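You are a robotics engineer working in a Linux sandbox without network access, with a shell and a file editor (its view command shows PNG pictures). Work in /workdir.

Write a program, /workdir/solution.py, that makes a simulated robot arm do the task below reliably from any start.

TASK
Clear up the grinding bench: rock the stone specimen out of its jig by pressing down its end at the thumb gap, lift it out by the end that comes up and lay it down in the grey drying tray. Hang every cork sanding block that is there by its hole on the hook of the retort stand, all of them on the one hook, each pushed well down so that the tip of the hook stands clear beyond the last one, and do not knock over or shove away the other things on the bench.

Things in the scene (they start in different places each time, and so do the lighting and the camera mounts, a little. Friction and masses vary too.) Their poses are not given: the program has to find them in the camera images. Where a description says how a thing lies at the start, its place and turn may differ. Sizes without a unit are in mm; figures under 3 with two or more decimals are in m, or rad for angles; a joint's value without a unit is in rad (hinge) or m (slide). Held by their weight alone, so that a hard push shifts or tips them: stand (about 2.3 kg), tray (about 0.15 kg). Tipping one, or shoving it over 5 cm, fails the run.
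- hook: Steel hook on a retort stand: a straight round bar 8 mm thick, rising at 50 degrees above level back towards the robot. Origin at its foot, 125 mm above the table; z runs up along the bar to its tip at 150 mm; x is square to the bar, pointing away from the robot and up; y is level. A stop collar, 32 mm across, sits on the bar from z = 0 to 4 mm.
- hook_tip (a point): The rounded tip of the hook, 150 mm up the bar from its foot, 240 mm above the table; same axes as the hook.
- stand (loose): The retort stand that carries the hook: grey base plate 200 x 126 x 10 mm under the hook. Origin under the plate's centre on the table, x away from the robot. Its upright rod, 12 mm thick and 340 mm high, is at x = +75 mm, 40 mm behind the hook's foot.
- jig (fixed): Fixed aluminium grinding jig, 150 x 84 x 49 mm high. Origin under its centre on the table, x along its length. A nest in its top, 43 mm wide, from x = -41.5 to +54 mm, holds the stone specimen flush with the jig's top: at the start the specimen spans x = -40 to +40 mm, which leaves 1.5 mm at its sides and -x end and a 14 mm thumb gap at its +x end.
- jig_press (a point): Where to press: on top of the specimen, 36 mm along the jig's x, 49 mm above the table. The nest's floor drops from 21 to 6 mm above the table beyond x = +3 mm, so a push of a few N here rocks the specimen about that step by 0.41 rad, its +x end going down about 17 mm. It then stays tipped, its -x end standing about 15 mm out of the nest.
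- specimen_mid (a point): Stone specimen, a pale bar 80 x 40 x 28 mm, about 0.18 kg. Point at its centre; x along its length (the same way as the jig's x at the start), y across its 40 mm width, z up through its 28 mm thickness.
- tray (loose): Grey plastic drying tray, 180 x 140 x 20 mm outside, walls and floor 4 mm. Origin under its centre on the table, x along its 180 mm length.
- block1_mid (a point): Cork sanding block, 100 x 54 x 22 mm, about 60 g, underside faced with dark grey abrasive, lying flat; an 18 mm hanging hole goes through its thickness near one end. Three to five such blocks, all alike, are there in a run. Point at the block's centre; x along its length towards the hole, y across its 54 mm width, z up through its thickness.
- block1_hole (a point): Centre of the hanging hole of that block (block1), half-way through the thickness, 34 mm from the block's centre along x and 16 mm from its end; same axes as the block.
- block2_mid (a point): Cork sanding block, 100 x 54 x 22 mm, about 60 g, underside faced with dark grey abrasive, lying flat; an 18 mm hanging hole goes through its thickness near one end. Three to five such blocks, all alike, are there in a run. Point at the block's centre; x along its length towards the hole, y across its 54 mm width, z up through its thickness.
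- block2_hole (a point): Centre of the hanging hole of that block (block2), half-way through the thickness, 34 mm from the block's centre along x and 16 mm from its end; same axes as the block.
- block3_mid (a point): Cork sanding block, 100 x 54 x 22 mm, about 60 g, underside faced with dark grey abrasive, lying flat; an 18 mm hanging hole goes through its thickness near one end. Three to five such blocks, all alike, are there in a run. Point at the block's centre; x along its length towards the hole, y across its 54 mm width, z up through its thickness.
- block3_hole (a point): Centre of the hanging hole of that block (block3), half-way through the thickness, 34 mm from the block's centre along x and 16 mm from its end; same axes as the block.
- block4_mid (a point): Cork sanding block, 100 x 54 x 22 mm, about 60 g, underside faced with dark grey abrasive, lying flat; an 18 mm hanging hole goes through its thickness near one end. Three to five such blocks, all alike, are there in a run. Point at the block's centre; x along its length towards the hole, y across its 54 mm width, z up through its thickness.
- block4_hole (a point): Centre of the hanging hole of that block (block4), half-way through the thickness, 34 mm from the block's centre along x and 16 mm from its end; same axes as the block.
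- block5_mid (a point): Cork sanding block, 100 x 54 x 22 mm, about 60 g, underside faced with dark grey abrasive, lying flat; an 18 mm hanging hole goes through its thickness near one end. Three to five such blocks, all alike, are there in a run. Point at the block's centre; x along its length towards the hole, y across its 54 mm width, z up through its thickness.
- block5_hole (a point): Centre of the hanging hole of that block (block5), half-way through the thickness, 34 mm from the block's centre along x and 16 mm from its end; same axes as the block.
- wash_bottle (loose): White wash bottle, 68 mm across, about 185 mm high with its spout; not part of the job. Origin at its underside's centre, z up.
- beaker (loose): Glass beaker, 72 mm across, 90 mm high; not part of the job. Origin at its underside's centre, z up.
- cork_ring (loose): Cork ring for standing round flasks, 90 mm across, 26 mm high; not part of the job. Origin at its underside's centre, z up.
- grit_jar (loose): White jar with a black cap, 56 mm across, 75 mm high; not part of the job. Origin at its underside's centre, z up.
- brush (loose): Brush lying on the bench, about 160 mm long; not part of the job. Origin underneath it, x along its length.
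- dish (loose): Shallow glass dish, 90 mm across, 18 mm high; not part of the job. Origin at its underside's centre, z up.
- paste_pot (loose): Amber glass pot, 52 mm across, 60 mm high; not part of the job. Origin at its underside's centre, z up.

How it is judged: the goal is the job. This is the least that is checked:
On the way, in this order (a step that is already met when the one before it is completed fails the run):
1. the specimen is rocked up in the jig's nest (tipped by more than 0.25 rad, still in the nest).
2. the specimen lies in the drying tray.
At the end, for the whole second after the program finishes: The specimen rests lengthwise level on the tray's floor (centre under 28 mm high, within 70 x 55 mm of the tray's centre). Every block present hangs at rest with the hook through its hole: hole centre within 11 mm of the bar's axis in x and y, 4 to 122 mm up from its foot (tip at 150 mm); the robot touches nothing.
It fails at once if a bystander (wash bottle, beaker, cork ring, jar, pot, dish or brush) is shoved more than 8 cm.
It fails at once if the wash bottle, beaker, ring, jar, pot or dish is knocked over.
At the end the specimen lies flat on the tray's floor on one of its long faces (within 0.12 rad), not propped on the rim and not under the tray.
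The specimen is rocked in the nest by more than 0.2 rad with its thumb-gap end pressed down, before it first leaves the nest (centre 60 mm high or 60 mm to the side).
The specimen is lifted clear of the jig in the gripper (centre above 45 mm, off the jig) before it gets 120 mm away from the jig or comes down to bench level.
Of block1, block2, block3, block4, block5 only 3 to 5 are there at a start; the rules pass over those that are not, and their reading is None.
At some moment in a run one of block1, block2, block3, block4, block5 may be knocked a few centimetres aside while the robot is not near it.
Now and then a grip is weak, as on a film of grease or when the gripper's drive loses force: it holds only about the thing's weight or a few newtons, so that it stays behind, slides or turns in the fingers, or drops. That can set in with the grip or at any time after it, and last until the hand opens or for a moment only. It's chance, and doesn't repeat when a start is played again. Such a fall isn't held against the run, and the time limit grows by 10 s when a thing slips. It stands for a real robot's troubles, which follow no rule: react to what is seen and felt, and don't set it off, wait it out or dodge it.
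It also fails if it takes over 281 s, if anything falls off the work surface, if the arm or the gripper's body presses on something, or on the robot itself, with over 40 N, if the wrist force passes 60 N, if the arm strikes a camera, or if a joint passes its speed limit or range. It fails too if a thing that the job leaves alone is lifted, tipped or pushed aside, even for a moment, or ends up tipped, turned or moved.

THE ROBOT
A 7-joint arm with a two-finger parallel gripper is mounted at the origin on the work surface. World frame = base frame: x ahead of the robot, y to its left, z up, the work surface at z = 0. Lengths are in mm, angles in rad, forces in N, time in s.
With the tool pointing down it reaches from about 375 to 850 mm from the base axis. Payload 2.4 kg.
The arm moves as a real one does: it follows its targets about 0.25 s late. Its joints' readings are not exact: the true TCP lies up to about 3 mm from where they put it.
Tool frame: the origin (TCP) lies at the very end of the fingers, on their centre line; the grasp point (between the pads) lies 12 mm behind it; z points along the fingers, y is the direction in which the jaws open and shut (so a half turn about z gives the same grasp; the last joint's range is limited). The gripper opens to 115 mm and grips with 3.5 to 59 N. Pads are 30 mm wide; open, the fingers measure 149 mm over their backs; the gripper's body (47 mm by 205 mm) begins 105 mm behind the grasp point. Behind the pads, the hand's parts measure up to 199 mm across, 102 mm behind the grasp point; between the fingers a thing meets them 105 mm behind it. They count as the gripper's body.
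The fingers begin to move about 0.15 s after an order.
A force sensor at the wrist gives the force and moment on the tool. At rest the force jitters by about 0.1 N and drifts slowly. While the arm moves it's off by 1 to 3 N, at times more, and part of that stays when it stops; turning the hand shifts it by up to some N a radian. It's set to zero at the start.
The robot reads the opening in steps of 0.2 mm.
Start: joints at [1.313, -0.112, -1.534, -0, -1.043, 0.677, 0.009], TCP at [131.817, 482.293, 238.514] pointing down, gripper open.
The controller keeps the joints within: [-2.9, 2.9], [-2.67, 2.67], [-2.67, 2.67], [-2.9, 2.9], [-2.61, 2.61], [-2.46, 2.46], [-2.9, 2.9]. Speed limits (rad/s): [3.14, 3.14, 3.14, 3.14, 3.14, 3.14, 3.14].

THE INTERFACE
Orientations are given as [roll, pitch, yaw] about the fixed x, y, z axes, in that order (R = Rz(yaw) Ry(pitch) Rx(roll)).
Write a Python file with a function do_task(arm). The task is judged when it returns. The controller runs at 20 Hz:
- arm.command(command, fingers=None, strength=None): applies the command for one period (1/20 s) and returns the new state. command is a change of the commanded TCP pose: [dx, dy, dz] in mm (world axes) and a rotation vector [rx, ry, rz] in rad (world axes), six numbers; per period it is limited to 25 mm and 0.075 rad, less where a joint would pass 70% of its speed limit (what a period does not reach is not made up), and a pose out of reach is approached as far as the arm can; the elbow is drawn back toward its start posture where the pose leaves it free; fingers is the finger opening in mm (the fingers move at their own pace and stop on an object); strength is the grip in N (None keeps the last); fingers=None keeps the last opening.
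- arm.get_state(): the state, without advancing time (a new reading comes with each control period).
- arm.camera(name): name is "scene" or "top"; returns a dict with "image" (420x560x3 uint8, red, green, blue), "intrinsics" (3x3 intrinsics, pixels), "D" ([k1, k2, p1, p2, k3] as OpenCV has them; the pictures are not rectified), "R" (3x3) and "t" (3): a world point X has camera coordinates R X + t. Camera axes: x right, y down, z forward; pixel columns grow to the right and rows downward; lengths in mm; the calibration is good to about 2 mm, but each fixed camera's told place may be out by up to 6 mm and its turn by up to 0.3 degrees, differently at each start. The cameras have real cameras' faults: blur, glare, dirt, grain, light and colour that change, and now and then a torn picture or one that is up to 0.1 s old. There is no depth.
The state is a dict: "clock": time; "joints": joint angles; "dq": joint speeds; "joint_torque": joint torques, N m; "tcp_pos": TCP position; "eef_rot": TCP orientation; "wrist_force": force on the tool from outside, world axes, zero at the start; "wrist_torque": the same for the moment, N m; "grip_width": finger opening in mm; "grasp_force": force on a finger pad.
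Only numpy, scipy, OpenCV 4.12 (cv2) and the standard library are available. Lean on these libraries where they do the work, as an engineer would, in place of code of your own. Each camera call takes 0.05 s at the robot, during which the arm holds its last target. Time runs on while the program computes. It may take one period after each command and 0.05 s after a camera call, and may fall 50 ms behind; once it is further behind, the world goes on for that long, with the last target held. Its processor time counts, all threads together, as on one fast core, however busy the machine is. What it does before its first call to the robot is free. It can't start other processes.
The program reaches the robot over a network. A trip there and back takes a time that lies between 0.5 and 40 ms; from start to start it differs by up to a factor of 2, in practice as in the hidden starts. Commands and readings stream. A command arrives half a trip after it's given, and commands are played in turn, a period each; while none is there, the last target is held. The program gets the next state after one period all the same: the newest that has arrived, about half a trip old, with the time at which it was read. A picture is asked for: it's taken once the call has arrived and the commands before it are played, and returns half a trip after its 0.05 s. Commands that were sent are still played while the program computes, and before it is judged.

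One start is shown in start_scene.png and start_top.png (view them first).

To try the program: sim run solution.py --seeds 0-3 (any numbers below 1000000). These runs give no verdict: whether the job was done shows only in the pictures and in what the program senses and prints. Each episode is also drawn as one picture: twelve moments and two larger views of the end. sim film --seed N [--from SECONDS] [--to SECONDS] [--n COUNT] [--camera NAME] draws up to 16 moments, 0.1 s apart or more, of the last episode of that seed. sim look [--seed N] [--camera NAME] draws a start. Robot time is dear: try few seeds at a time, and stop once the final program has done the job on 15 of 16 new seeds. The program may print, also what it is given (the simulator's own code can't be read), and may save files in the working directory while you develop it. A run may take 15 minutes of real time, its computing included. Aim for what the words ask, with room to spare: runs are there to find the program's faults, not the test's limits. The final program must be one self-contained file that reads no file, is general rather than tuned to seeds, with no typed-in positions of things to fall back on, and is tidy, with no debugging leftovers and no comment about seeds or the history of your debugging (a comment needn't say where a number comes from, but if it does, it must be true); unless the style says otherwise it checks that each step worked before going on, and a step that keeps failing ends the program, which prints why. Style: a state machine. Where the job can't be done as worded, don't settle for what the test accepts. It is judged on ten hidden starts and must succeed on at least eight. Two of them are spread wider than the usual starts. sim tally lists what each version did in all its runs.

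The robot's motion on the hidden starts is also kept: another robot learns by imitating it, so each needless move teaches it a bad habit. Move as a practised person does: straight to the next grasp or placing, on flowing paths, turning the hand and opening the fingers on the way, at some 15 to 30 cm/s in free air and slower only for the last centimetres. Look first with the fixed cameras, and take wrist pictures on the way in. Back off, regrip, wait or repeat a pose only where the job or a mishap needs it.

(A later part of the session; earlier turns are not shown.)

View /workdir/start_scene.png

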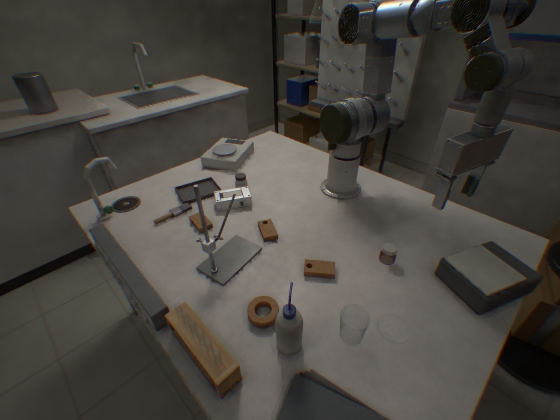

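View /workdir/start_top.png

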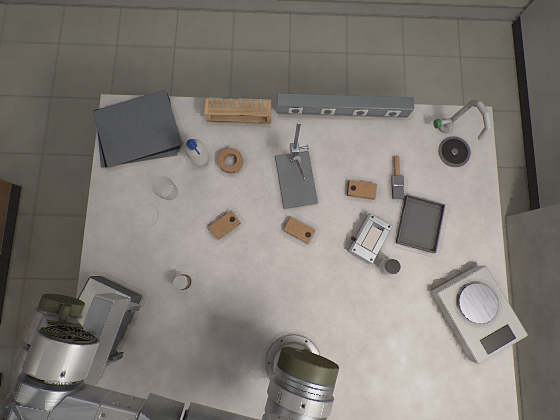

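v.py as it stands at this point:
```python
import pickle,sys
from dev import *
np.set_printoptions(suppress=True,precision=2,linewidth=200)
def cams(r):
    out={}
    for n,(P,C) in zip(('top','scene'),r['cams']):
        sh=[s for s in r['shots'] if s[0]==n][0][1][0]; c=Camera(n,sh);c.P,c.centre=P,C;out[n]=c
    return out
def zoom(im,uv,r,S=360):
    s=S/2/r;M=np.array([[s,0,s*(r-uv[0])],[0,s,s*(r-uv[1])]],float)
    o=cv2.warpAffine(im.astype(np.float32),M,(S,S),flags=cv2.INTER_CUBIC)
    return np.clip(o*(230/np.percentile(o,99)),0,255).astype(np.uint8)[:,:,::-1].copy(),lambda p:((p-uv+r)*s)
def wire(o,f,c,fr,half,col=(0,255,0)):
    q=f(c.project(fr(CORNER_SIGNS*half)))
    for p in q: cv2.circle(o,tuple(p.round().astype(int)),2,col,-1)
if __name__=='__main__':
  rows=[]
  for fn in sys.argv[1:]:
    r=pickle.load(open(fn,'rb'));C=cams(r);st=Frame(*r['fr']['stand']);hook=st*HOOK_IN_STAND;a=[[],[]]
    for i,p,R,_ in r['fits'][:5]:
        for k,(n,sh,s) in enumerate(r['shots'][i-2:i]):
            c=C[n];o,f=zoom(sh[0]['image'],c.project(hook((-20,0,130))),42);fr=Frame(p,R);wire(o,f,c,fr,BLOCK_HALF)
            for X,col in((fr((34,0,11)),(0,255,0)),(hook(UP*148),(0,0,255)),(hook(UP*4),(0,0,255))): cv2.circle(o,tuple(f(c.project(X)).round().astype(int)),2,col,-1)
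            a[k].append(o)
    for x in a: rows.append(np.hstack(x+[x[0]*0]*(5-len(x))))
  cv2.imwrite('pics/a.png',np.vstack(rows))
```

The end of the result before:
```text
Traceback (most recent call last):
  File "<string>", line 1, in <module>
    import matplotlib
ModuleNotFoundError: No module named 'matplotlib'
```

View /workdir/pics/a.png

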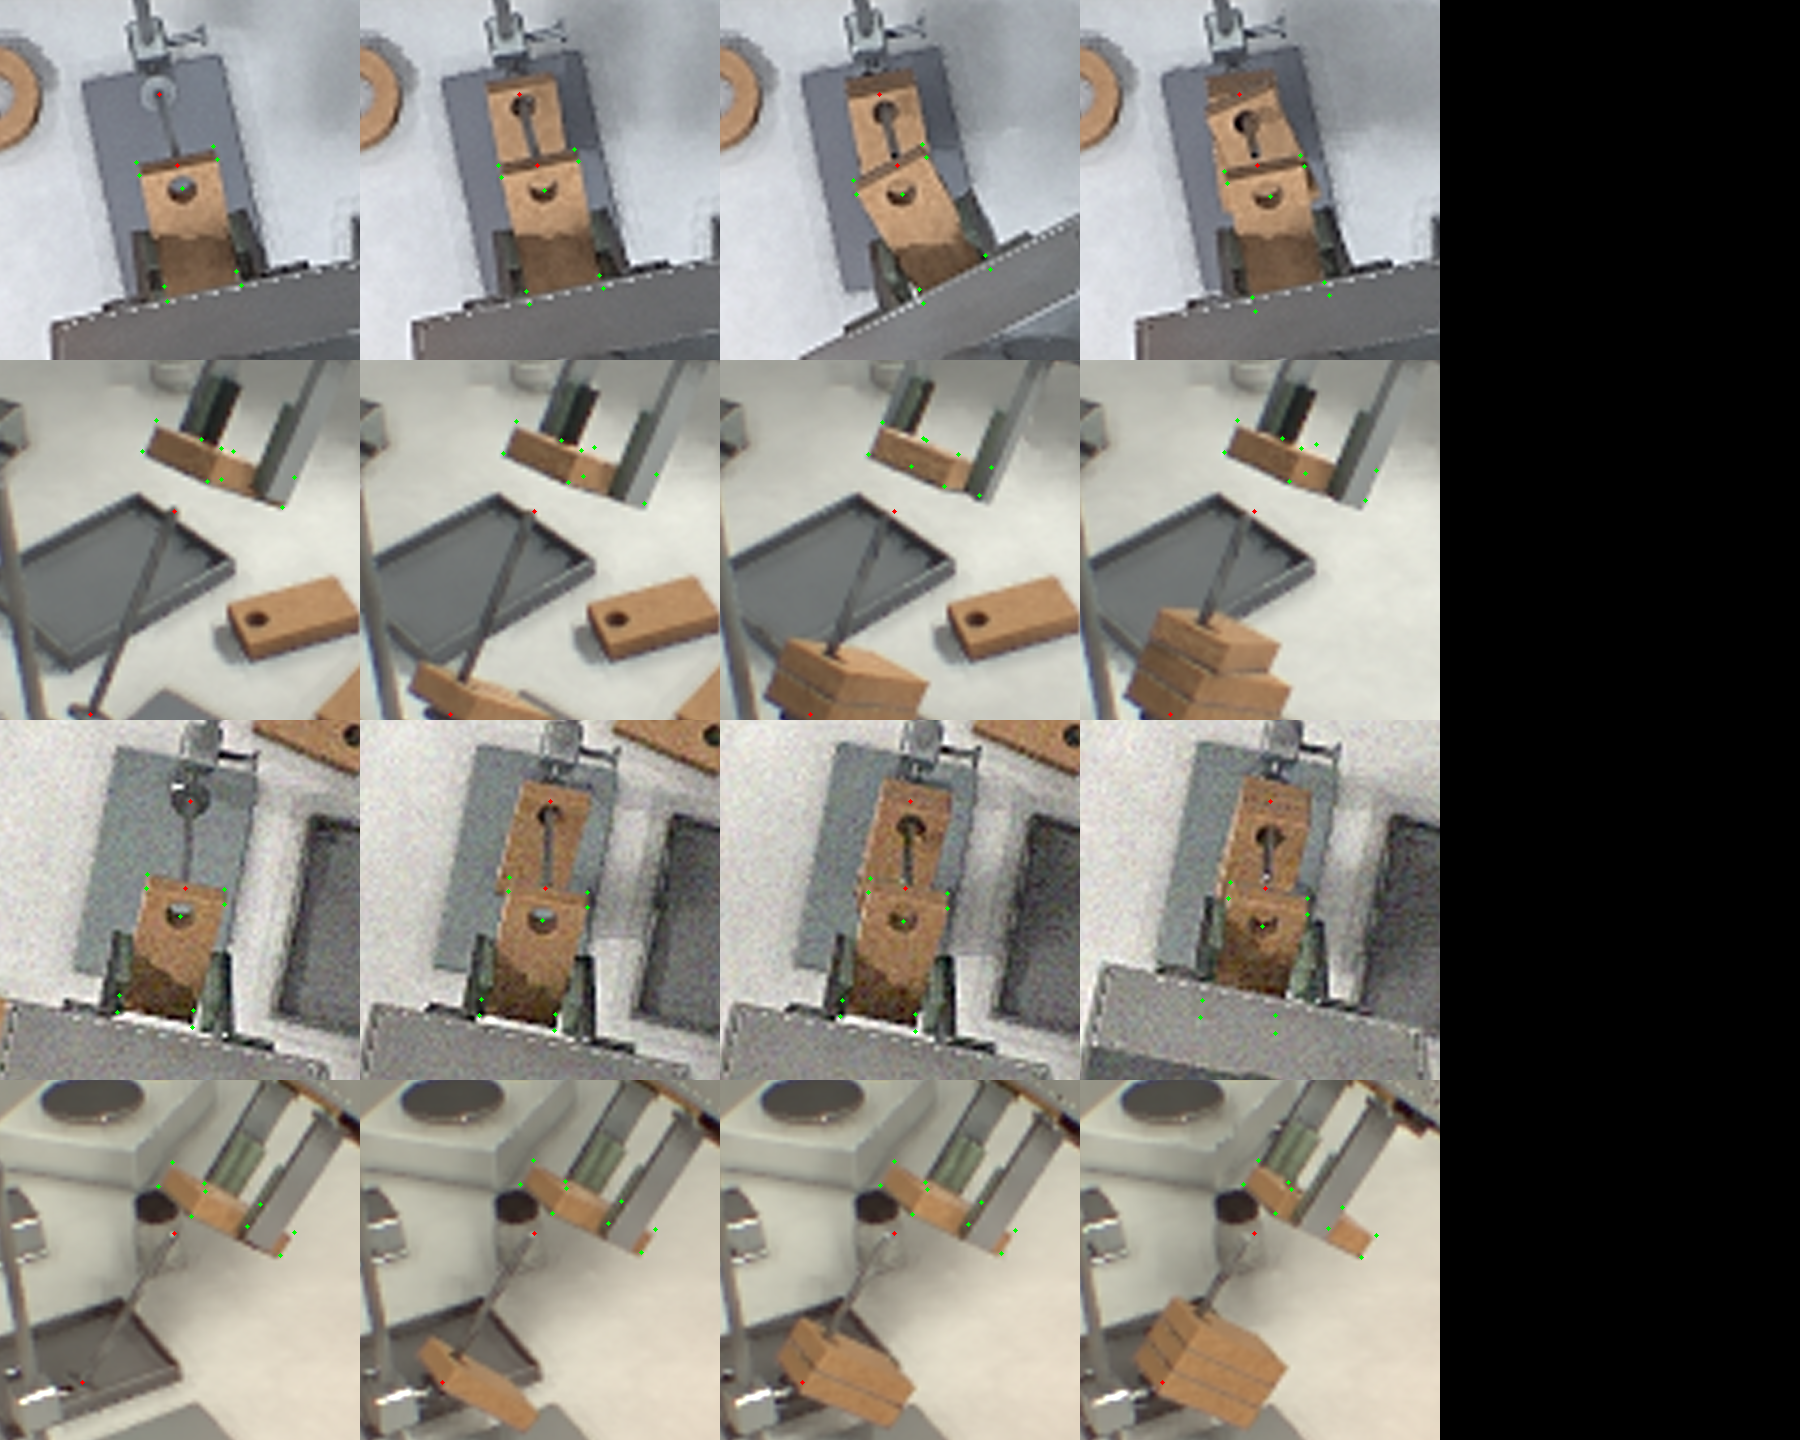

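```bash
cd /workdir; cat > f.py <<'E'
from v import *
r=pickle.load(open(sys.argv[1],'rb'));t0,t1=map(float,sys.argv[2:4]);which=sys.argv[4] if len(sys.argv)>4 else 'hook'
F=Frame(*r['fr']['stand'])*HOOK_IN_STAND if which=='hook' else Frame(*r['fr'][which])
for s in r['log']:
    if t0<=s['clock']<=t1: print('%.2f'%s['clock'],F.inverse()(s['tcp_pos']-s['off']),F.inverse()(s['aim']-s['off']),'F',s['wrist_force']@F.R,'%.1f %.1f'%(s['grip_width'],s['grasp_force']),s['wrist_torque']@F.R)
E
python3 f.py runs/r2884_643.pkl 19.6 23.8; python3 f.py runs/r2884_643.pkl 14.6 16.6 stand
cat > g.py <<'E'
from v import *
from scipy.signal import lfilter
r=pickle.load(open(sys.argv[1],'rb'));L=r['log'];t=np.array([s['clock'] for s in L]);A=np.array([s['aim'] for s in L]);X=np.array([s['tcp_pos'] for s in L])
T=np.arange(t[0],t[-1],.05);A=A[np.searchsorted(t,T+.02,'right')-1];X=np.column_stack([np.interp(T,t,x) for x in X.T])
M=np.stack([A[15-k:len(A)-k] for k in range(15)],-1)[40:];w=np.linalg.lstsq(M.reshape(-1,15),X[55:].ravel(),rcond=1e-4)[0];print(w,np.abs(M@w-X[55:]).max())
E
python3 g.py runs/r2884_643.pkl
```

```text
19.62 [-47.44  16.73 200.35] [-44.23   0.06 183.75] F [-5.88 -0.35  1.89] 53.3 45.0 [-0.06  0.93  0.02]
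19.68 [-46.47  13.13 198.89] [-44.18  -0.08 181.07] F [-6.13 -0.65  2.23] 53.3 45.0 [-0.07  0.93  0.03]
19.73 [-45.31  10.2  197.04] [-44.18  -0.08 179.09] F [-5.57 -0.21  1.37] 53.3 45.0 [-0.06  0.9   0.02]
19.77 [-44.05   7.94 195.01] [-44.18  -0.08 177.96] F [-5.49 -1.26  0.27] 53.3 45.0 [-0.05  0.96  0.02]
19.82 [-42.03   6.14 193.01] [-44.18  -0.08 177.49] F [-4.98 -0.44  1.09] 53.3 45.0 [-0.02  0.95  0.02]
19.88 [-40.32   4.6  190.31] [-44.18  -0.08 177.4 ] F [-4.27  0.07  0.83] 53.3 45.0 [-0.03  0.82  0.04]
19.93 [-41.1    3.44 187.23] [-44.18  -0.08 177.4 ] F [-5.66 -0.15  0.49] 53.3 45.0 [-0.03  0.92  0.02]
19.98 [-42.94   2.67 184.34] [-44.18  -0.08 177.4 ] F [-6.23  0.23  0.93] 53.3 45.0 [-0.02  0.98  0.03]
20.02 [-44.17   2.04 182.11] [-44.18  -0.08 177.4 ] F [-6.49  0.44  0.28] 53.3 45.0 [-0.02  1.    0.02]
20.07 [-44.41   1.51 180.63] [-44.18  -0.08 177.4 ] F [-6.22  0.32  1.01] 53.3 45.0 [-0.03  0.97  0.05]
20.12 [-44.17   1.08 179.7 ] [-44.18  -0.08 177.4 ] F [-5.78  0.56  1.12] 53.3 45.0 [-0.02  0.93  0.03]
20.18 [-43.98   0.76 179.09] [-44.18  -0.08 177.4 ] F [-5.51  0.62  1.13] 53.3 45.0 [-0.03  0.93  0.03]
20.23 [-44.01   0.53 178.63] [-44.18  -0.08 177.4 ] F [-5.31  0.73  0.97] 53.3 45.0 [-0.    0.94  0.03]
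20.27 [-44.11   0.37 178.29] [-44.18  -0.08 177.4 ] F [-5.62  0.68  0.83] 53.3 45.0 [-0.01  0.95  0.04]
20.47 [-43.23  -0.39 178.88] [-43.27  -0.5  178.46] F [-5.79  0.28  0.79] 53.3 45.0 [-0.03  0.94  0.03]
20.52 [-43.24  -0.43 178.81] [-43.31  -0.49 178.04] F [-5.84  0.46  0.9 ] 53.3 45.0 [-0.    0.96  0.03]
20.57 [-43.24  -0.45 178.74] [-43.39  -0.47 177.18] F [-5.82  0.22  0.87] 53.3 45.0 [-0.    0.95  0.04]
20.62 [-43.19  -0.48 178.64] [-43.51  -0.44 175.9 ] F [-5.96  0.19  1.05] 53.3 45.0 [-0.01  0.95  0.02]
20.67 [-43.1   -0.49 178.42] [-43.66  -0.4  174.2 ] F [-5.83  0.36  0.92] 53.3 45.0 [-0.    0.94  0.05]
20.72 [-43.04  -0.51 178.  ] [-43.86  -0.35 172.06] F [-5.63  0.14  1.09] 53.3 45.0 [-0.    0.93  0.03]
20.77 [-43.01  -0.56 177.29] [-44.08  -0.3  169.56] F [-5.58  0.19  1.16] 53.3 45.0 [-0.02  0.94  0.03]
20.82 [-43.1   -0.61 176.24] [-44.32  -0.24 166.9 ] F [-5.8   0.09  1.19] 53.3 45.0 [-0.02  0.95  0.03]
20.87 [-43.25  -0.69 174.83] [-44.52  -0.19 164.31] F [-5.96 -0.2   1.19] 53.3 45.0 [-0.    0.94  0.04]
20.92 [-43.49  -0.78 173.06] [-44.7   -0.15 161.98] F [-6.23 -0.03  1.12] 53.3 45.0 [-0.01  0.94  0.03]
20.97 [-43.83  -0.88 171.01] [-44.83  -0.11 159.89] F [-5.71  0.26  0.9 ] 53.3 45.0 [-0.01  0.94  0.03]
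21.02 [-44.24  -0.99 168.78] [-44.92  -0.09 158.05] F [-5.52  0.24  1.08] 53.3 45.0 [-0.01  0.94  0.04]
21.07 [-44.63  -1.1  166.5 ] [-44.97  -0.08 156.46] F [-5.75  0.24  1.2 ] 53.3 45.0 [-0.02  0.96  0.05]
21.12 [-44.94  -1.21 164.31] [-45.    -0.07 155.06] F [-5.79  0.53  0.72] 53.3 45.0 [-0.01  0.96  0.05]
21.17 [-45.14  -1.33 162.24] [-45.    -0.07 153.78] F [-6.04  0.43  0.62] 53.3 45.0 [-0.    0.95  0.04]
21.22 [-45.24  -1.45 160.35] [-45.    -0.07 152.53] F [-6.01  0.33  0.88] 53.3 45.0 [-0.01  0.95  0.02]
21.27 [-45.27  -1.56 158.63] [-45.    -0.07 151.28] F [-5.73  0.48  0.35] 53.3 45.0 [-0.    0.96  0.03]
21.32 [-45.23  -1.66 157.06] [-45.    -0.07 149.93] F [-6.05  0.18  1.11] 53.3 45.0 [-0.02  0.97  0.04]
21.37 [-45.16  -1.77 155.61] [-45.    -0.07 148.22] F [-5.64  0.04  0.78] 53.3 45.0 [-0.01  0.96  0.04]
21.42 [-45.06  -1.63 154.22] [-45.    -0.07 145.9 ] F [-5.45  0.4   1.09] 53.3 45.0 [-0.02  0.97  0.04]
21.47 [-44.95  -1.37 152.82] [-45.    -0.07 142.83] F [-5.8   0.22  0.94] 53.3 45.0 [0.02 0.95 0.04]
21.52 [-44.79  -1.15 151.29] [-45.    -0.07 139.01] F [-6.07  0.51  1.16] 53.3 45.0 [-0.    0.96  0.05]
21.57 [-44.61  -0.9  149.5 ] [-45.    -0.07 134.44] F [-5.99 -0.01  1.41] 53.3 45.0 [-0.01  0.94  0.04]
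21.62 [-44.42  -0.7  147.3 ] [-45.    -0.07 129.12] F [-6.02  0.23  1.5 ] 53.3 45.0 [-0.    0.95  0.03]
21.67 [-44.33  -0.53 144.52] [-45.    -0.07 123.16] F [-5.44  0.36  1.51] 53.3 45.0 [-0.02  0.95  0.04]
21.72 [-44.45  -0.38 141.09] [-45.    -0.07 116.81] F [-5.17  0.03  1.96] 53.3 45.0 [0.   0.94 0.02]
21.77 [-44.77  -0.28 136.94] [-45.    -0.07 110.31] F [-5.54  0.11  1.53] 53.3 45.0 [-0.    0.94  0.03]
21.82 [-45.33  -0.21 132.08] [-45.    -0.07 103.81] F [-5.06  0.43  1.63] 53.3 45.0 [-0.    0.94  0.04]
21.87 [-46.17  -0.16 126.59] [-45.    -0.07  97.31] F [-5.54 -0.42  2.02] 53.3 45.0 [-0.    0.94  0.02]
21.92 [-46.95  -0.13 120.58] [-45.    -0.07  90.81] F [-5.31  0.26  1.93] 53.3 45.0 [-0.03  0.72  0.04]
21.97 [-46.97  -0.06 114.43] [-45.    -0.07  84.31] F [-4.58  0.19  1.41] 53.3 45.0 [-0.01  0.58  0.03]
22.02 [-47.01  -0.03 108.16] [-45.    -0.07  77.81] F [-4.12  0.52  1.31] 53.3 45.0 [-0.    0.43  0.04]
22.07 [-47.01  -0.06 101.96] [-45.    -0.07  71.31] F [-2.83 -0.13  0.73] 53.3 45.0 [0.01 0.43 0.02]
22.12 [-47.02  -0.06  95.69] [-45.    -0.07  64.84] F [-3.45  0.82  0.75] 53.3 45.0 [0.01 0.44 0.03]
22.17 [-47.03  -0.06  89.34] [-45.    -0.07  58.66] F [-3.1   0.77  1.15] 53.3 45.0 [0.   0.41 0.03]
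22.22 [-47.03  -0.06  82.94] [-45.    -0.07  53.04] F [-2.76  0.4   1.4 ] 53.3 45.0 [-0.01  0.4   0.02]
22.27 [-47.03  -0.07  76.55] [-45.    -0.07  48.2 ] F [-2.4   0.24  0.68] 53.3 45.0 [-0.    0.37  0.02]
22.32 [-47.05  -0.08  70.26] [-45.    -0.07  44.15] F [-2.94 -0.64  1.2 ] 53.3 45.0 [-0.02  0.36  0.02]
22.37 [-47.07  -0.1   64.19] [-45.    -0.07  40.88] F [-3.54  0.43  1.72] 53.3 45.0 [-0.01  0.29  0.04]
22.42 [-47.08  -0.11  58.51] [-45.    -0.07  38.4 ] F [-2.94 -0.19  1.15] 53.3 45.0 [-0.02  0.27  0.05]
22.47 [-47.1   -0.14  53.33] [-45.    -0.07  36.68] F [-2.36  0.01  1.77] 53.3 45.0 [-0.01  0.21  0.02]
22.52 [-47.11  -0.15  48.77] [-45.    -0.07  35.45] F [-2.45 -0.2   1.69] 53.3 45.0 [-0.02  0.14  0.03]
22.57 [-47.13  -0.15  45.05] [-45.    -0.07  34.45] F [-2.17  0.49  1.01] 53.3 45.0 [-0.01  0.14  0.04]
22.62 [-47.12  -0.13  42.17] [-45.    -0.07  33.45] F [-2.32  0.15  1.43] 53.3 45.0 [-0.01  0.23  0.02]
22.67 [-47.12  -0.1   39.87] [-45.    -0.07  32.45] F [-2.91 -0.2   1.44] 53.3 45.0 [-0.01  0.29  0.03]
22.72 [-47.09  -0.07  38.03] [-45.    -0.07  31.45] F [-3.51 -0.13  1.51] 53.3 45.0 [-0.02  0.4   0.04]
22.77 [-47.07  -0.03  36.49] [-45.    -0.07  30.45] F [-3.6   0.31  1.67] 53.3 45.0 [-0.02  0.49  0.03]
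22.82 [-47.06   0.01  35.13] [-45.    -0.07  29.45] F [-3.91  0.22  1.35] 53.3 45.0 [-0.    0.58  0.03]
22.87 [-47.02   0.02  33.9 ] [-45.    -0.07  28.45] F [-4.26  0.21  1.14] 53.3 45.0 [0.01 0.64 0.03]
22.92 [-46.96   0.02  32.76] [-45.    -0.07  27.45] F [-4.59  0.28  1.34] 53.3 45.0 [-0.02  0.7   0.03]
22.97 [-46.92   0.03  31.66] [-45.    -0.07  26.45] F [-4.77  0.56  1.56] 53.3 45.0 [-0.01  0.77  0.03]
23.02 [-46.87   0.03  30.58] [-45.    -0.07  25.51] F [-5.18  0.57  1.44] 53.3 45.0 [-0.01  0.82  0.02]
23.07 [-46.9    0.03  29.59] [-45.    -0.07  24.67] F [-6.55  0.75  7.76] 53.3 45.0 [0.01 0.82 0.04]
23.12 [-46.76   0.01  28.92] [-45.    -0.07  23.97] F [-7.94  0.52 11.57] 53.3 45.0 [0.   1.   0.02]
23.17 [-45.75  -0.01  28.02] [-46.76   0.01  28.92] F [-6.08  0.29  9.52] 53.3 45.0 [0.06 0.77 0.03]
23.22 [-44.87  -0.06  27.21] [-46.76   0.01  28.92] F [-5.43  0.48  9.43] 53.3 45.0 [0.09 0.66 0.06]
23.27 [-44.52  -0.1   26.92] [-46.76   0.01  28.92] F [-5.09  0.84  8.48] 53.3 45.0 [0.11 0.51 0.05]
23.32 [-44.48  -0.08  27.05] [-46.76   0.01  28.92] F [-5.59  0.38  8.05] 53.3 45.0 [0.   0.64 0.03]
23.37 [-44.73  -0.13  26.86] [-46.76   0.01  28.92] F [-4.38 -0.1   1.58] 54.8 0.0 [-0.03  0.76  0.03]
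23.42 [-46.38  -0.05  26.53] [-46.76   0.01  28.92] F [-6.23  0.56  1.26] 59.3 0.0 [-0.01  0.96  0.03]
23.47 [-46.14  -0.03  26.6 ] [-46.76   0.01  28.92] F [-5.52  0.3   0.98] 64.7 0.0 [0.01 0.9  0.02]
23.52 [-44.81  -0.12  27.23] [-46.76   0.01  28.92] F [-4.92  0.    1.08] 70.4 0.0 [-0.03  0.83  0.05]
23.57 [-44.23  -0.05  27.73] [-46.76   0.01  29.4 ] F [-5.11  0.55  1.45] 72.7 0.0 [0.01 0.78 0.04]
23.62 [-44.65  -0.03  28.06] [-46.76   0.01  30.83] F [-5.41  0.21  1.43] 73.5 0.0 [-0.02  0.88  0.02]
23.67 [-44.75   0.01  28.44] [-46.76   0.01  33.69] F [-5.62  0.24  1.34] 73.9 0.0 [-0.03  0.88  0.03]
23.72 [-44.42   0.05  29.08] [-46.76   0.01  37.97] F [-5.63  0.15  1.15] 73.9 0.0 [0.   0.86 0.01]
23.77 [-44.08   0.06  30.09] [-46.76   0.01  43.69] F [-4.88  0.18  0.82] 74.0 0.0 [-0.01  0.83  0.05]
14.62 [-173.71  297.49  121.26] [-173.68  303.64   79.05] F [0.77 6.38 0.13] 74.0 0.0 [0.02 0.06 0.1 ]
14.68 [-174.02  298.95  115.35] [-173.68  303.64   69.19] F [ 0.21  5.49 -0.35] 74.0 0.0 [-0.05  0.14  0.09]
14.72 [-171.87  301.29  109.02] [-173.68  303.64   59.85] F [0.46 6.16 0.89] 74.0 0.0 [ 0.03 -0.    0.1 ]
14.78 [-170.72  302.87  100.82] [-173.68  303.64   51.4 ] F [2.19 6.2  0.24] 74.0 0.0 [ 0.04 -0.04  0.1 ]
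14.82 [-171.63  303.07   90.85] [-173.68  303.64   44.05] F [0.9  5.38 0.1 ] 74.0 0.0 [0.02 0.01 0.1 ]
14.88 [-173.02  302.79   80.43] [-173.68  303.64   37.81] F [0.45 5.12 0.36] 74.0 0.0 [-0.02  0.05  0.09]
14.93 [-173.82  302.68   70.6 ] [-173.68  303.64   32.68] F [ 0.06  5.15 -1.09] 74.0 0.0 [0.   0.05 0.1 ]
14.97 [-174.01  302.78   61.81] [-173.68  303.64   28.65] F [ 0.34  5.58 -0.46] 74.0 0.0 [0.01 0.04 0.09]
15.03 [-173.97  302.94   54.02] [-173.68  303.64   25.58] F [ 0.36  4.87 -0.81] 74.0 0.0 [-0.    0.03  0.09]
15.07 [-173.95  303.07   47.18] [-173.68  303.64   23.11] F [ 0.73  5.72 -0.33] 74.0 0.0 [-0.    0.03  0.12]
15.12 [-173.95  303.16   41.27] [-173.68  303.64   20.86] F [ 0.17  5.62 -0.87] 74.0 0.0 [-0.01  0.02  0.1 ]
15.18 [-173.93  303.24   36.3 ] [-173.68  303.64   18.61] F [ 0.22  5.73 -1.12] 74.0 0.0 [0.   0.05 0.11]
15.22 [-173.8   303.37   32.18] [-173.68  303.64   16.36] F [ 0.32  5.84 -1.08] 74.0 0.0 [-0.    0.03  0.1 ]
15.28 [-173.58  303.54   28.74] [-173.68  303.64   14.11] F [ 0.19  6.52 -0.84] 74.0 0.0 [-0.01  0.03  0.09]
15.32 [-173.37  303.7    25.73] [-173.68  303.64   11.96] F [ 0.57  5.74 -0.88] 74.0 0.0 [0.   0.03 0.1 ]
15.38 [-173.23  303.81   22.96] [-173.68  303.64   10.02] F [ 0.92  5.12 -0.59] 74.0 0.0 [0.   0.04 0.1 ]
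15.43 [-173.2   303.84   20.31] [-173.68  303.64    8.4 ] F [0.5  5.35 0.26] 74.0 0.0 [-0.01  0.04  0.1 ]
15.47 [-173.25  303.84   17.78] [-173.68  303.64    7.1 ] F [ 0.36  5.48 -0.13] 74.0 0.0 [-0.01  0.05  0.09]
15.53 [-173.37  303.79   15.38] [-173.68  303.64    6.12] F [ 0.16  6.23 -0.29] 74.0 0.0 [0.   0.04 0.09]
15.57 [-173.47  303.73   13.2 ] [-173.68  303.64    5.46] F [ 0.07  5.95 -0.57] 74.0 0.0 [-0.01  0.03  0.1 ]
15.62 [-173.57  303.68   11.28] [-173.68  303.64    5.12] F [ 0.08  5.88 -0.74] 74.0 0.0 [0.01 0.03 0.1 ]
15.68 [-173.63  303.65    9.67] [-173.68  303.64    5.01] F [ 0.09  6.05 -0.57] 74.0 0.0 [-0.01  0.03  0.1 ]
15.72 [-173.67  303.64    8.37] [-173.68  303.64    5.  ] F [ 0.36  5.8  -0.7 ] 74.0 0.0 [-0.02  0.04  0.1 ]
15.78 [-173.67  303.64    7.38] [-173.68  303.64    5.  ] F [ 0.52  6.03 -1.03] 74.0 0.0 [-0.    0.05  0.1 ]
15.82 [-173.65  303.65    6.69] [-173.68  303.64    5.  ] F [ 0.41  6.15 -0.74] 74.0 0.0 [-0.    0.03  0.1 ]
15.88 [-173.61  303.67    6.22] [-173.68  303.64    5.  ] F [ 0.28  5.81 -0.51] 74.0 0.0 [-0.01  0.05  0.1 ]
15.93 [-173.55  303.7     5.92] [-173.68  303.64    5.  ] F [ 0.3   6.09 -0.57] 72.5 0.0 [-0.01  0.03  0.12]
15.97 [-173.52  303.72    5.71] [-173.68  303.64    5.  ] F [ 0.36  5.89 -0.33] 68.1 0.0 [-0.    0.04  0.1 ]
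16.02 [-173.5   303.73    5.57] [-173.68  303.64    5.  ] F [ 0.2   6.02 -0.25] 62.6 0.0 [-0.    0.04  0.09]
16.07 [-173.51  303.73    5.44] [-173.68  303.64    5.  ] F [ 0.24  5.9  -0.46] 56.6 0.0 [-0.01  0.03  0.1 ]
16.12 [-173.52  303.72    5.4 ] [-173.68  303.64    5.  ] F [ 0.07  5.97 -0.23] 53.5 45.0 [-0.02  0.06  0.09]
16.18 [-173.51  303.73    5.4 ] [-173.68  303.64    5.  ] F [0.04 5.69 0.53] 53.3 45.0 [-0.04  0.07  0.1 ]
16.23 [-173.51  303.72    5.4 ] [-173.68  303.64    5.21] F [-0.2   5.91  1.04] 53.3 45.0 [-0.03  0.09  0.12]
16.27 [-173.52  303.73    5.4 ] [-173.68  303.64    5.86] F [-0.07  5.67  1.29] 53.3 45.0 [-0.04  0.12  0.09]
16.32 [-173.52  303.73    5.39] [-173.68  303.64    7.48] F [-0.04  5.68  1.48] 53.3 45.0 [-0.04  0.13  0.09]
16.38 [-173.52  303.73    5.39] [-173.68  303.64   10.5 ] F [-0.15  5.66  1.68] 53.3 45.0 [-0.06  0.11  0.1 ]
16.43 [-173.52  303.72    5.39] [-173.68  303.64   15.36] F [-0.1   5.58  1.25] 53.3 45.0 [-0.06  0.12  0.1 ]
16.48 [-173.52  303.73    5.39] [-173.68  303.64   22.14] F [-0.2   5.7   1.43] 53.3 45.0 [-0.06  0.12  0.11]
16.52 [-173.52  303.72    5.39] [-173.68  303.64   30.86] F [-0.06  5.79  0.72] 53.3 45.0 [-0.06  0.13  0.12]
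16.57 [-174.11  303.39    5.64] [-173.68  303.64   41.29] F [ 1.79  6.93 -2.21] 53.3 45.0 [ 0.1  -0.13  0.1 ]
[-0.    0.03  0.04  0.18  0.3   0.15  0.08  0.08  0.01  0.03  0.05 -0.01  0.04  0.06 -0.05] 7.5697336323082425
```

```bash
cd /workdir; cat > g.py <<'E'
from v import *
for fn in sys.argv[1:]:
    r=pickle.load(open(fn,'rb'));C=cams(r);st=Frame(*r['fr']['stand']);hook=st*HOOK_IN_STAND
    for i,p,R,_ in r['fits']:
        P=[Picture(C[n],[sh[0]['image']]) for n,sh,s in r['shots'][i-2:i]]
        hid=[silhouette(q.camera,[Box(Frame(p,R),BLOCK_HALF+[0,20,3]),Box(hook*Frame((-34,0,60)),np.array([60,35,60]))],2) for q in P]
        ed=[e for q,h in zip(P,hid) for e in stand_edges(q,st,2.5) if not h[int(e.seen[1]),int(e.seen[0])]]
        f=fit_edges(ed,st); print(len(ed),'stand moved',st.inverse()(f.p),round(f.yaw-st.yaw,4),'tip',(hook.inverse()*f*HOOK_IN_STAND)(UP*150))
        t0=r['shots'][i-1][2]['clock']; L=[s for s in r['log'] if t0<s['clock']<t0+3.1]; f0=L[0]['wrist_force']
        print('   dx',np.array([((s['tcp_pos']-s['aim'])@hook.R)[0] for s in L[16::3]]).round(1))
        print('   dy',np.array([((s['tcp_pos']-s['aim'])@hook.R)[1] for s in L[16::3]]).round(1))
        for k in range(3): print('   F',k,np.array([((s['wrist_force']-f0)@hook.R)[k] for s in L[16::3]]).round(1))
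r=pickle.load(open(sys.argv[1],'rb'))
for s in r['log']:
    if 21.5<s['clock']<24: print('%.2f'%s['clock'],np.round(s['joints']*100,2),np.round(s['eef_rot']*100,2))
E
python3 g.py runs/r2884_643.pkl runs/r2999_812.pkl
```

```text
27 stand moved [ 0.51 -0.24  0.  ] 0.0042 tip [  0.39  -0.49 149.67]
   dx [-1.3 -0.6  0.2  0.6  0.3 -0.3 -0.6 -0.9 -1.2 -2.1 -2.2 -0.5  0.3  0.2  2.4]
   dy [ 0.  -0.2 -0.5 -1.  -1.8 -1.7 -1.8 -2.  -2.  -2.  -1.6 -0.7 -0.2 -0.1 -0. ]
   F 0 [-0.1 -0.1 -0.  -0.7  0.3  0.2 -0.5 -0.2  0.6 -0.1  0.5  0.6  0.4 -1.5  0.7]
   F 1 [ 0.3  0.  -0.1  0.3  0.1  0.4  0.9  0.6  0.1  0.3  0.4  0.2  0.2 -0.2  0.7]
   F 2 [ 0.  -0.   0.6  0.2  0.6 -0.3 -0.3  0.4  0.3 -0.3 -0.3  0.2  0.1 10.3  7.5]
29 stand moved [4.02 0.22 0.  ] -0.0054 tip [  3.08   0.55 147.41]
   dx [-0.3 -0.1  0.4  0.6 -1.2 -2.  -2.  -2.1 -2.1 -2.1 -2.1 -2.  -1.9  1.9  2. ]
   dy [-1.5 -1.6 -0.8 -0.3 -0.1  0.   0.  -0.  -0.1 -0.1  0.   0.1  0.1 -0.1 -0.1]
   F 0 [ 0.1  0.3 -0.2  0.6  0.2  1.7  2.7  2.8  3.4  3.5  2.2  1.2 -0.8  0.4  1.4]
   F 1 [ 0.2  0.1 -0.3 -0.2 -0.7  0.2  0.5 -0.9 -0.3 -0.1  0.   0.   0.5  0.2 -0.4]
   F 2 [-0.4  0.3  0.6  1.2  1.2  0.5  0.4  0.4  1.   0.6  0.9  0.5  7.   8.6  0.8]
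23 stand moved [ 6.41 -0.05  0.  ] -0.0028 tip [  4.91   0.12 145.88]
   dx [-0.6 -0.8  0.2  0.8  0.8  0.8  0.8  0.8  0.8  0.9  0.9  0.9  0.1  0.5 -3.3]
   dy [-0.1  0.1  0.2  0.1  0.   0.  -0.1 -0.2 -0.3 -0.3 -0.4 -0.5 -0.  -0.1  0.1]
   F 0 [0.1 0.1 0.8 0.1 0.6 1.1 1.4 2.3 2.6 3.3 2.7 3.5 1.4 1.6 0.4]
   F 1 [-0.3 -0.4  0.2 -0.1 -0.3  0.6  0.6  0.5  1.2  0.6  0.6  0.6  0.3  0.6  1. ]
   F 2 [-0.6  0.5  0.4  0.3  0.1  0.5  0.2 -0.1  0.6  0.6  0.8  1.3 10.3 11.3 -0. ]
24 stand moved [7.02 0.12 0.  ] -0.0053 tip [  5.38   0.45 145.49]
   dx [-0.9 -0.3  0.2  0.8  1.   1.   0.9  0.8  0.8  0.8  0.8  1.   0.6 -5.7 -2.7]
   dy [ 0.1  0.1  0.1  0.  -0.  -0.1 -0.2 -0.2 -0.2 -0.2 -0.2 -0.4 -0.1  0.4  0.2]
   F 0 [ 0.1  0.1 -0.3  0.2  2.   4.1  6.1  5.4  5.6  5.6  5.4  4.5  3.9 -1.4  1.6]
   F 1 [-0.1 -0.1  0.4 -0.1  0.1  0.2 -0.5 -0.   0.4  0.3 -0.1 -0.5 -0.2  1.1  0.3]
   F 2 [ 0.8  0.6  0.3  0.5  0.8  1.8  1.2  1.5  1.6  1.9  1.4  8.6 15.   0.8  1.1]
32 stand moved [0.09 0.75 0.  ] -0.0058 tip [  0.07   1.11 149.94]
   dx [-0.4  1.2  1.3  0.9  0.5 -0.1 -0.4 -0.6 -1.4 -4.9 -5.  -4.6 -1.7  0.6  1.9]
   dy [ 0.6 -0.1 -1.1 -0.3 -0.1 -0.2 -0.3 -0.4 -0.1  0.4  0.4 -0.4 -0.   0.   0.1]
   F 0 [-0.2  0.3  0.9  0.3  0.3 -0.1  0.1 -0.3  0.5 -0.1  1.5  0.1  0.3 -1.3 -0.3]
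   F 1 [-0.3 -0.1  0.6 -0.2 -0.6  0.2  0.8 -0.7 -0.2 -0.3  0.2  0.1  0.   0.  -0.5]
   F 2 [-0.4 -0.1  0.4 -0.2 -0.3 -0.2  0.8  0.2 -0.5  0.5 -0.5  0.1  0.3 10.2  7.9]
33 stand moved [2.67 0.54 0.  ] -0.0034 tip [  2.05   0.75 148.28]
   dx [-0.8  1.9  1.5  1.3  0.7  0.1 -0.2 -0.6 -0.8 -1.  -1.1 -1.1 -1.1  1.  -2.7]
   dy [-0.1 -0.1 -1.2 -0.6 -0.2 -0.3 -0.4 -0.5 -0.3  0.4  0.9  0.5  0.2 -0.1 -0.7]
   F 0 [-0.3 -0.2 -0.5 -0.  -0.7  0.2  0.1  0.4  0.7  1.9  2.6  3.5  1.8  1.5 -1.7]
   F 1 [-0.3 -0.  -0.2 -0.3  0.1 -0.4  0.4 -0.8  0.5  0.6  0.1 -0.   0.7 -0.1 -0.1]
   F 2 [-0.1 -0.1  0.1  0.7  1.2  0.9  0.1 -0.4  0.   0.5  0.6  1.3  8.  11.9 -0.2]
34 stand moved [4.04 0.5  0.  ] -0.0082 tip [  3.1   1.  147.4]
   dx [-0.8 -0.2  0.9  1.   0.5 -0.  -0.6 -1.6 -1.4 -0.5 -0.4 -0.1  0.4  0.3  0.3]
   dy [ 0.2 -0.2 -1.2 -0.6 -0.2 -0.3 -0.5 -0.8 -0.6 -0.2  0.1  0.3  0.1  0.3  0.3]
   F 0 [-0.1 -0.8 -0.8 -0.6 -0.5 -0.2 -0.7 -0.1 -0.3 -0.4 -0.6 -0.7 -0.1  0.8  0.8]
   F 1 [ 0.3  0.1 -0.2 -0.7 -0.2  0.2 -0.2 -0.1 -0.1 -0.1 -0.1 -0.5 -1.1  0.2  0.3]
   F 2 [ 0.   0.4  0.3  0.3  0.7  0.2 -0.2 -0.9  0.3 -0.3  0.2  2.8 11.2  0.6  0.8]
36 stand moved [6.05 0.48 0.  ] -0.0068 tip [  4.63   0.9  146.11]
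   dx [-1.2 -0.4  1.8  4.7  1.5  0.2 -0.  -0.1 -0.   0.   1.2  2.3 -2.   0.2  0.5]
   dy [-0.2 -0.1  0.2  0.6  0.3  0.1 -0.  -0.   0.   0.   0.2  0.1 -0.1  0.  -0.2]
   F 0 [-0.3 -0.4 -0.7  1.3 -0.1  0.3  0.2  0.7  0.1  0.2  0.3  1.2 -1.8  0.6  1.4]
   F 1 [-0.1  0.2  0.1  0.3  0.6  1.2 -0.3 -0.2  0.1 -0.3 -0.3 -0.8  0.7  0.2 -0.1]
   F 2 [ 0.  -0.1  0.6  0.7  0.6 -1.  -0.5  0.7  0.3  0.   5.9 15.2 -0.   0.8  0.6]
21.52 [  14.54  -68.76 -222.62    3.98  -88.87    0.42   -6.13] [-314.14   71.1  -294.84]
21.57 [  14.6   -68.27 -222.62    3.98  -88.51    0.25   -6.13] [-314.14   71.15 -294.79]
21.62 [  14.66  -67.66 -222.61    3.98  -88.06    0.05   -6.13] [-314.13   71.19 -294.75]
21.67 [  14.72  -66.89 -222.61    3.98  -87.52   -0.19   -6.13] [-314.13   71.21 -294.72]
21.72 [  14.78  -65.95 -222.61    3.98  -86.86   -0.46   -6.13] [-314.13   71.2  -294.7 ]
21.77 [  14.84  -64.81 -222.6     3.98  -86.09   -0.78   -6.13] [-314.14   71.15 -294.69]
21.82 [  14.9   -63.48 -222.6     3.98  -85.2    -1.15   -6.13] [-314.14   71.07 -294.68]
21.87 [  14.96  -61.98 -222.61    3.98  -84.21   -1.55   -6.13] [-314.15   70.95 -294.68]
21.92 [  15.02  -60.34 -222.61    4.    -83.11   -2.03   -6.13] [ 314.16   70.88 -294.7 ]
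21.97 [  15.07  -58.6  -222.56    4.03  -81.9    -2.58   -6.13] [ 314.12   70.97 -294.74]
22.02 [  15.13  -56.79 -222.45    4.06  -80.67   -3.11   -6.13] [ 314.1    71.03 -294.77]
22.07 [  15.18  -54.91 -222.24    4.07  -79.45   -3.58   -6.13] [ 314.09   71.04 -294.79]
22.12 [  15.24  -52.98 -221.99    4.09  -78.23   -4.04   -6.13] [ 314.07   71.04 -294.82]
22.17 [  15.29  -51.01 -221.71    4.12  -77.     -4.5    -6.13] [ 314.05   71.04 -294.85]
22.22 [  15.34  -49.   -221.4     4.15  -75.76   -4.96   -6.13] [ 314.03   71.04 -294.89]
22.27 [  15.39  -46.99 -221.05    4.18  -74.53   -5.41   -6.13] [ 314.     71.05 -294.93]
22.32 [  15.44  -44.99 -220.69    4.21  -73.33   -5.85   -6.17] [ 314.01   71.06 -294.92]
22.37 [  15.48  -43.05 -220.32    4.25  -72.17   -6.27   -6.21] [ 314.01   71.07 -294.92]
22.42 [  15.52  -41.22 -219.95    4.28  -71.1    -6.66   -6.24] [ 314.01   71.08 -294.93]
22.47 [  15.55  -39.55 -219.59    4.32  -70.12   -7.01   -6.27] [ 314.01   71.09 -294.93]
22.52 [  15.58  -38.07 -219.25    4.35  -69.27   -7.31   -6.32] [ 314.02   71.1  -294.92]
22.57 [  15.6   -36.82 -218.91    4.38  -68.59   -7.5    -6.38] [ 314.05   71.05 -294.87]
22.62 [  15.63  -35.81 -218.59    4.39  -68.08   -7.59   -6.43] [ 314.08   70.97 -294.82]
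22.67 [  15.65  -35.   -218.33    4.41  -67.67   -7.66   -6.47] [ 314.09   70.91 -294.79]
22.72 [  15.66  -34.35 -218.11    4.43  -67.34   -7.71   -6.5 ] [ 314.11   70.86 -294.76]
22.77 [  15.68  -33.82 -217.93    4.44  -67.06   -7.75   -6.53] [ 314.12   70.82 -294.73]
22.82 [  15.69  -33.35 -217.78    4.45  -66.81   -7.79   -6.55] [ 314.12   70.79 -294.71]
22.87 [  15.7   -32.93 -217.65    4.46  -66.59   -7.84   -6.57] [ 314.13   70.77 -294.7 ]
22.92 [  15.71  -32.54 -217.53    4.47  -66.37   -7.89   -6.59] [ 314.14   70.76 -294.69]
22.97 [  15.71  -32.16 -217.42    4.48  -66.17   -7.94   -6.61] [ 314.14   70.76 -294.68]
23.02 [  15.72  -31.8  -217.31    4.49  -65.97   -8.     -6.62] [ 314.14   70.76 -294.68]
23.07 [  15.72  -31.46 -217.2     4.51  -65.81   -8.05   -6.64] [ 314.15   70.74 -294.67]
23.12 [  15.73  -31.18 -217.05    4.5   -65.7    -8.02   -6.65] [-314.16   70.69 -294.65]
23.17 [  15.74  -30.85 -216.92    4.51  -65.45   -8.16   -6.67] [-314.14   70.89 -294.63]
23.22 [  15.75  -30.56 -216.81    4.51  -65.23   -8.3    -6.68] [-314.12   71.06 -294.62]
23.27 [  15.74  -30.46 -216.77    4.52  -65.15   -8.36   -6.68] [-314.11   71.13 -294.62]
23.32 [  15.75  -30.49 -216.77    4.51  -65.17   -8.33   -6.67] [-314.11   71.13 -294.62]
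23.37 [  15.75  -30.45 -216.79    4.5   -65.14   -8.34   -6.67] [-314.1    71.1  -294.62]
23.42 [  15.74  -30.42 -216.87    4.52  -65.23   -8.26   -6.67] [-314.14   70.82 -294.64]
23.47 [  15.75  -30.43 -216.86    4.52  -65.22   -8.28   -6.67] [-314.14   70.87 -294.64]
23.52 [  15.74  -30.57 -216.81    4.51  -65.24   -8.31   -6.67] [-314.11   71.08 -294.63]
23.57 [  15.75  -30.7  -216.8     4.51  -65.29   -8.32   -6.67] [-314.12   71.17 -294.62]
23.62 [  15.74  -30.81 -216.84    4.51  -65.42   -8.29   -6.67] [-314.13   71.08 -294.62]
23.67 [  15.74  -30.91 -216.84    4.51  -65.52   -8.24   -6.67] [-314.13   71.04 -294.62]
23.72 [  15.74  -31.08 -216.84    4.51  -65.6    -8.17   -6.67] [-314.13   71.05 -294.62]
23.77 [  15.74  -31.37 -216.86    4.51  -65.77   -8.09   -6.67] [-314.13   71.07 -294.61]
23.82 [  15.74  -31.89 -217.      4.51  -66.04   -7.97   -6.67] [-314.14   71.06 -294.6 ]
23.87 [  15.74  -32.69 -217.28    4.51  -66.52   -7.77   -6.67] [ 314.15   70.91 -294.58]
23.92 [  15.74  -33.85 -217.66    4.51  -67.21   -7.5    -6.67] [ 314.13   70.72 -294.56]
23.97 [  15.74  -35.39 -218.1     4.52  -68.1    -7.17   -6.64] [ 314.07   70.62 -294.57]
```

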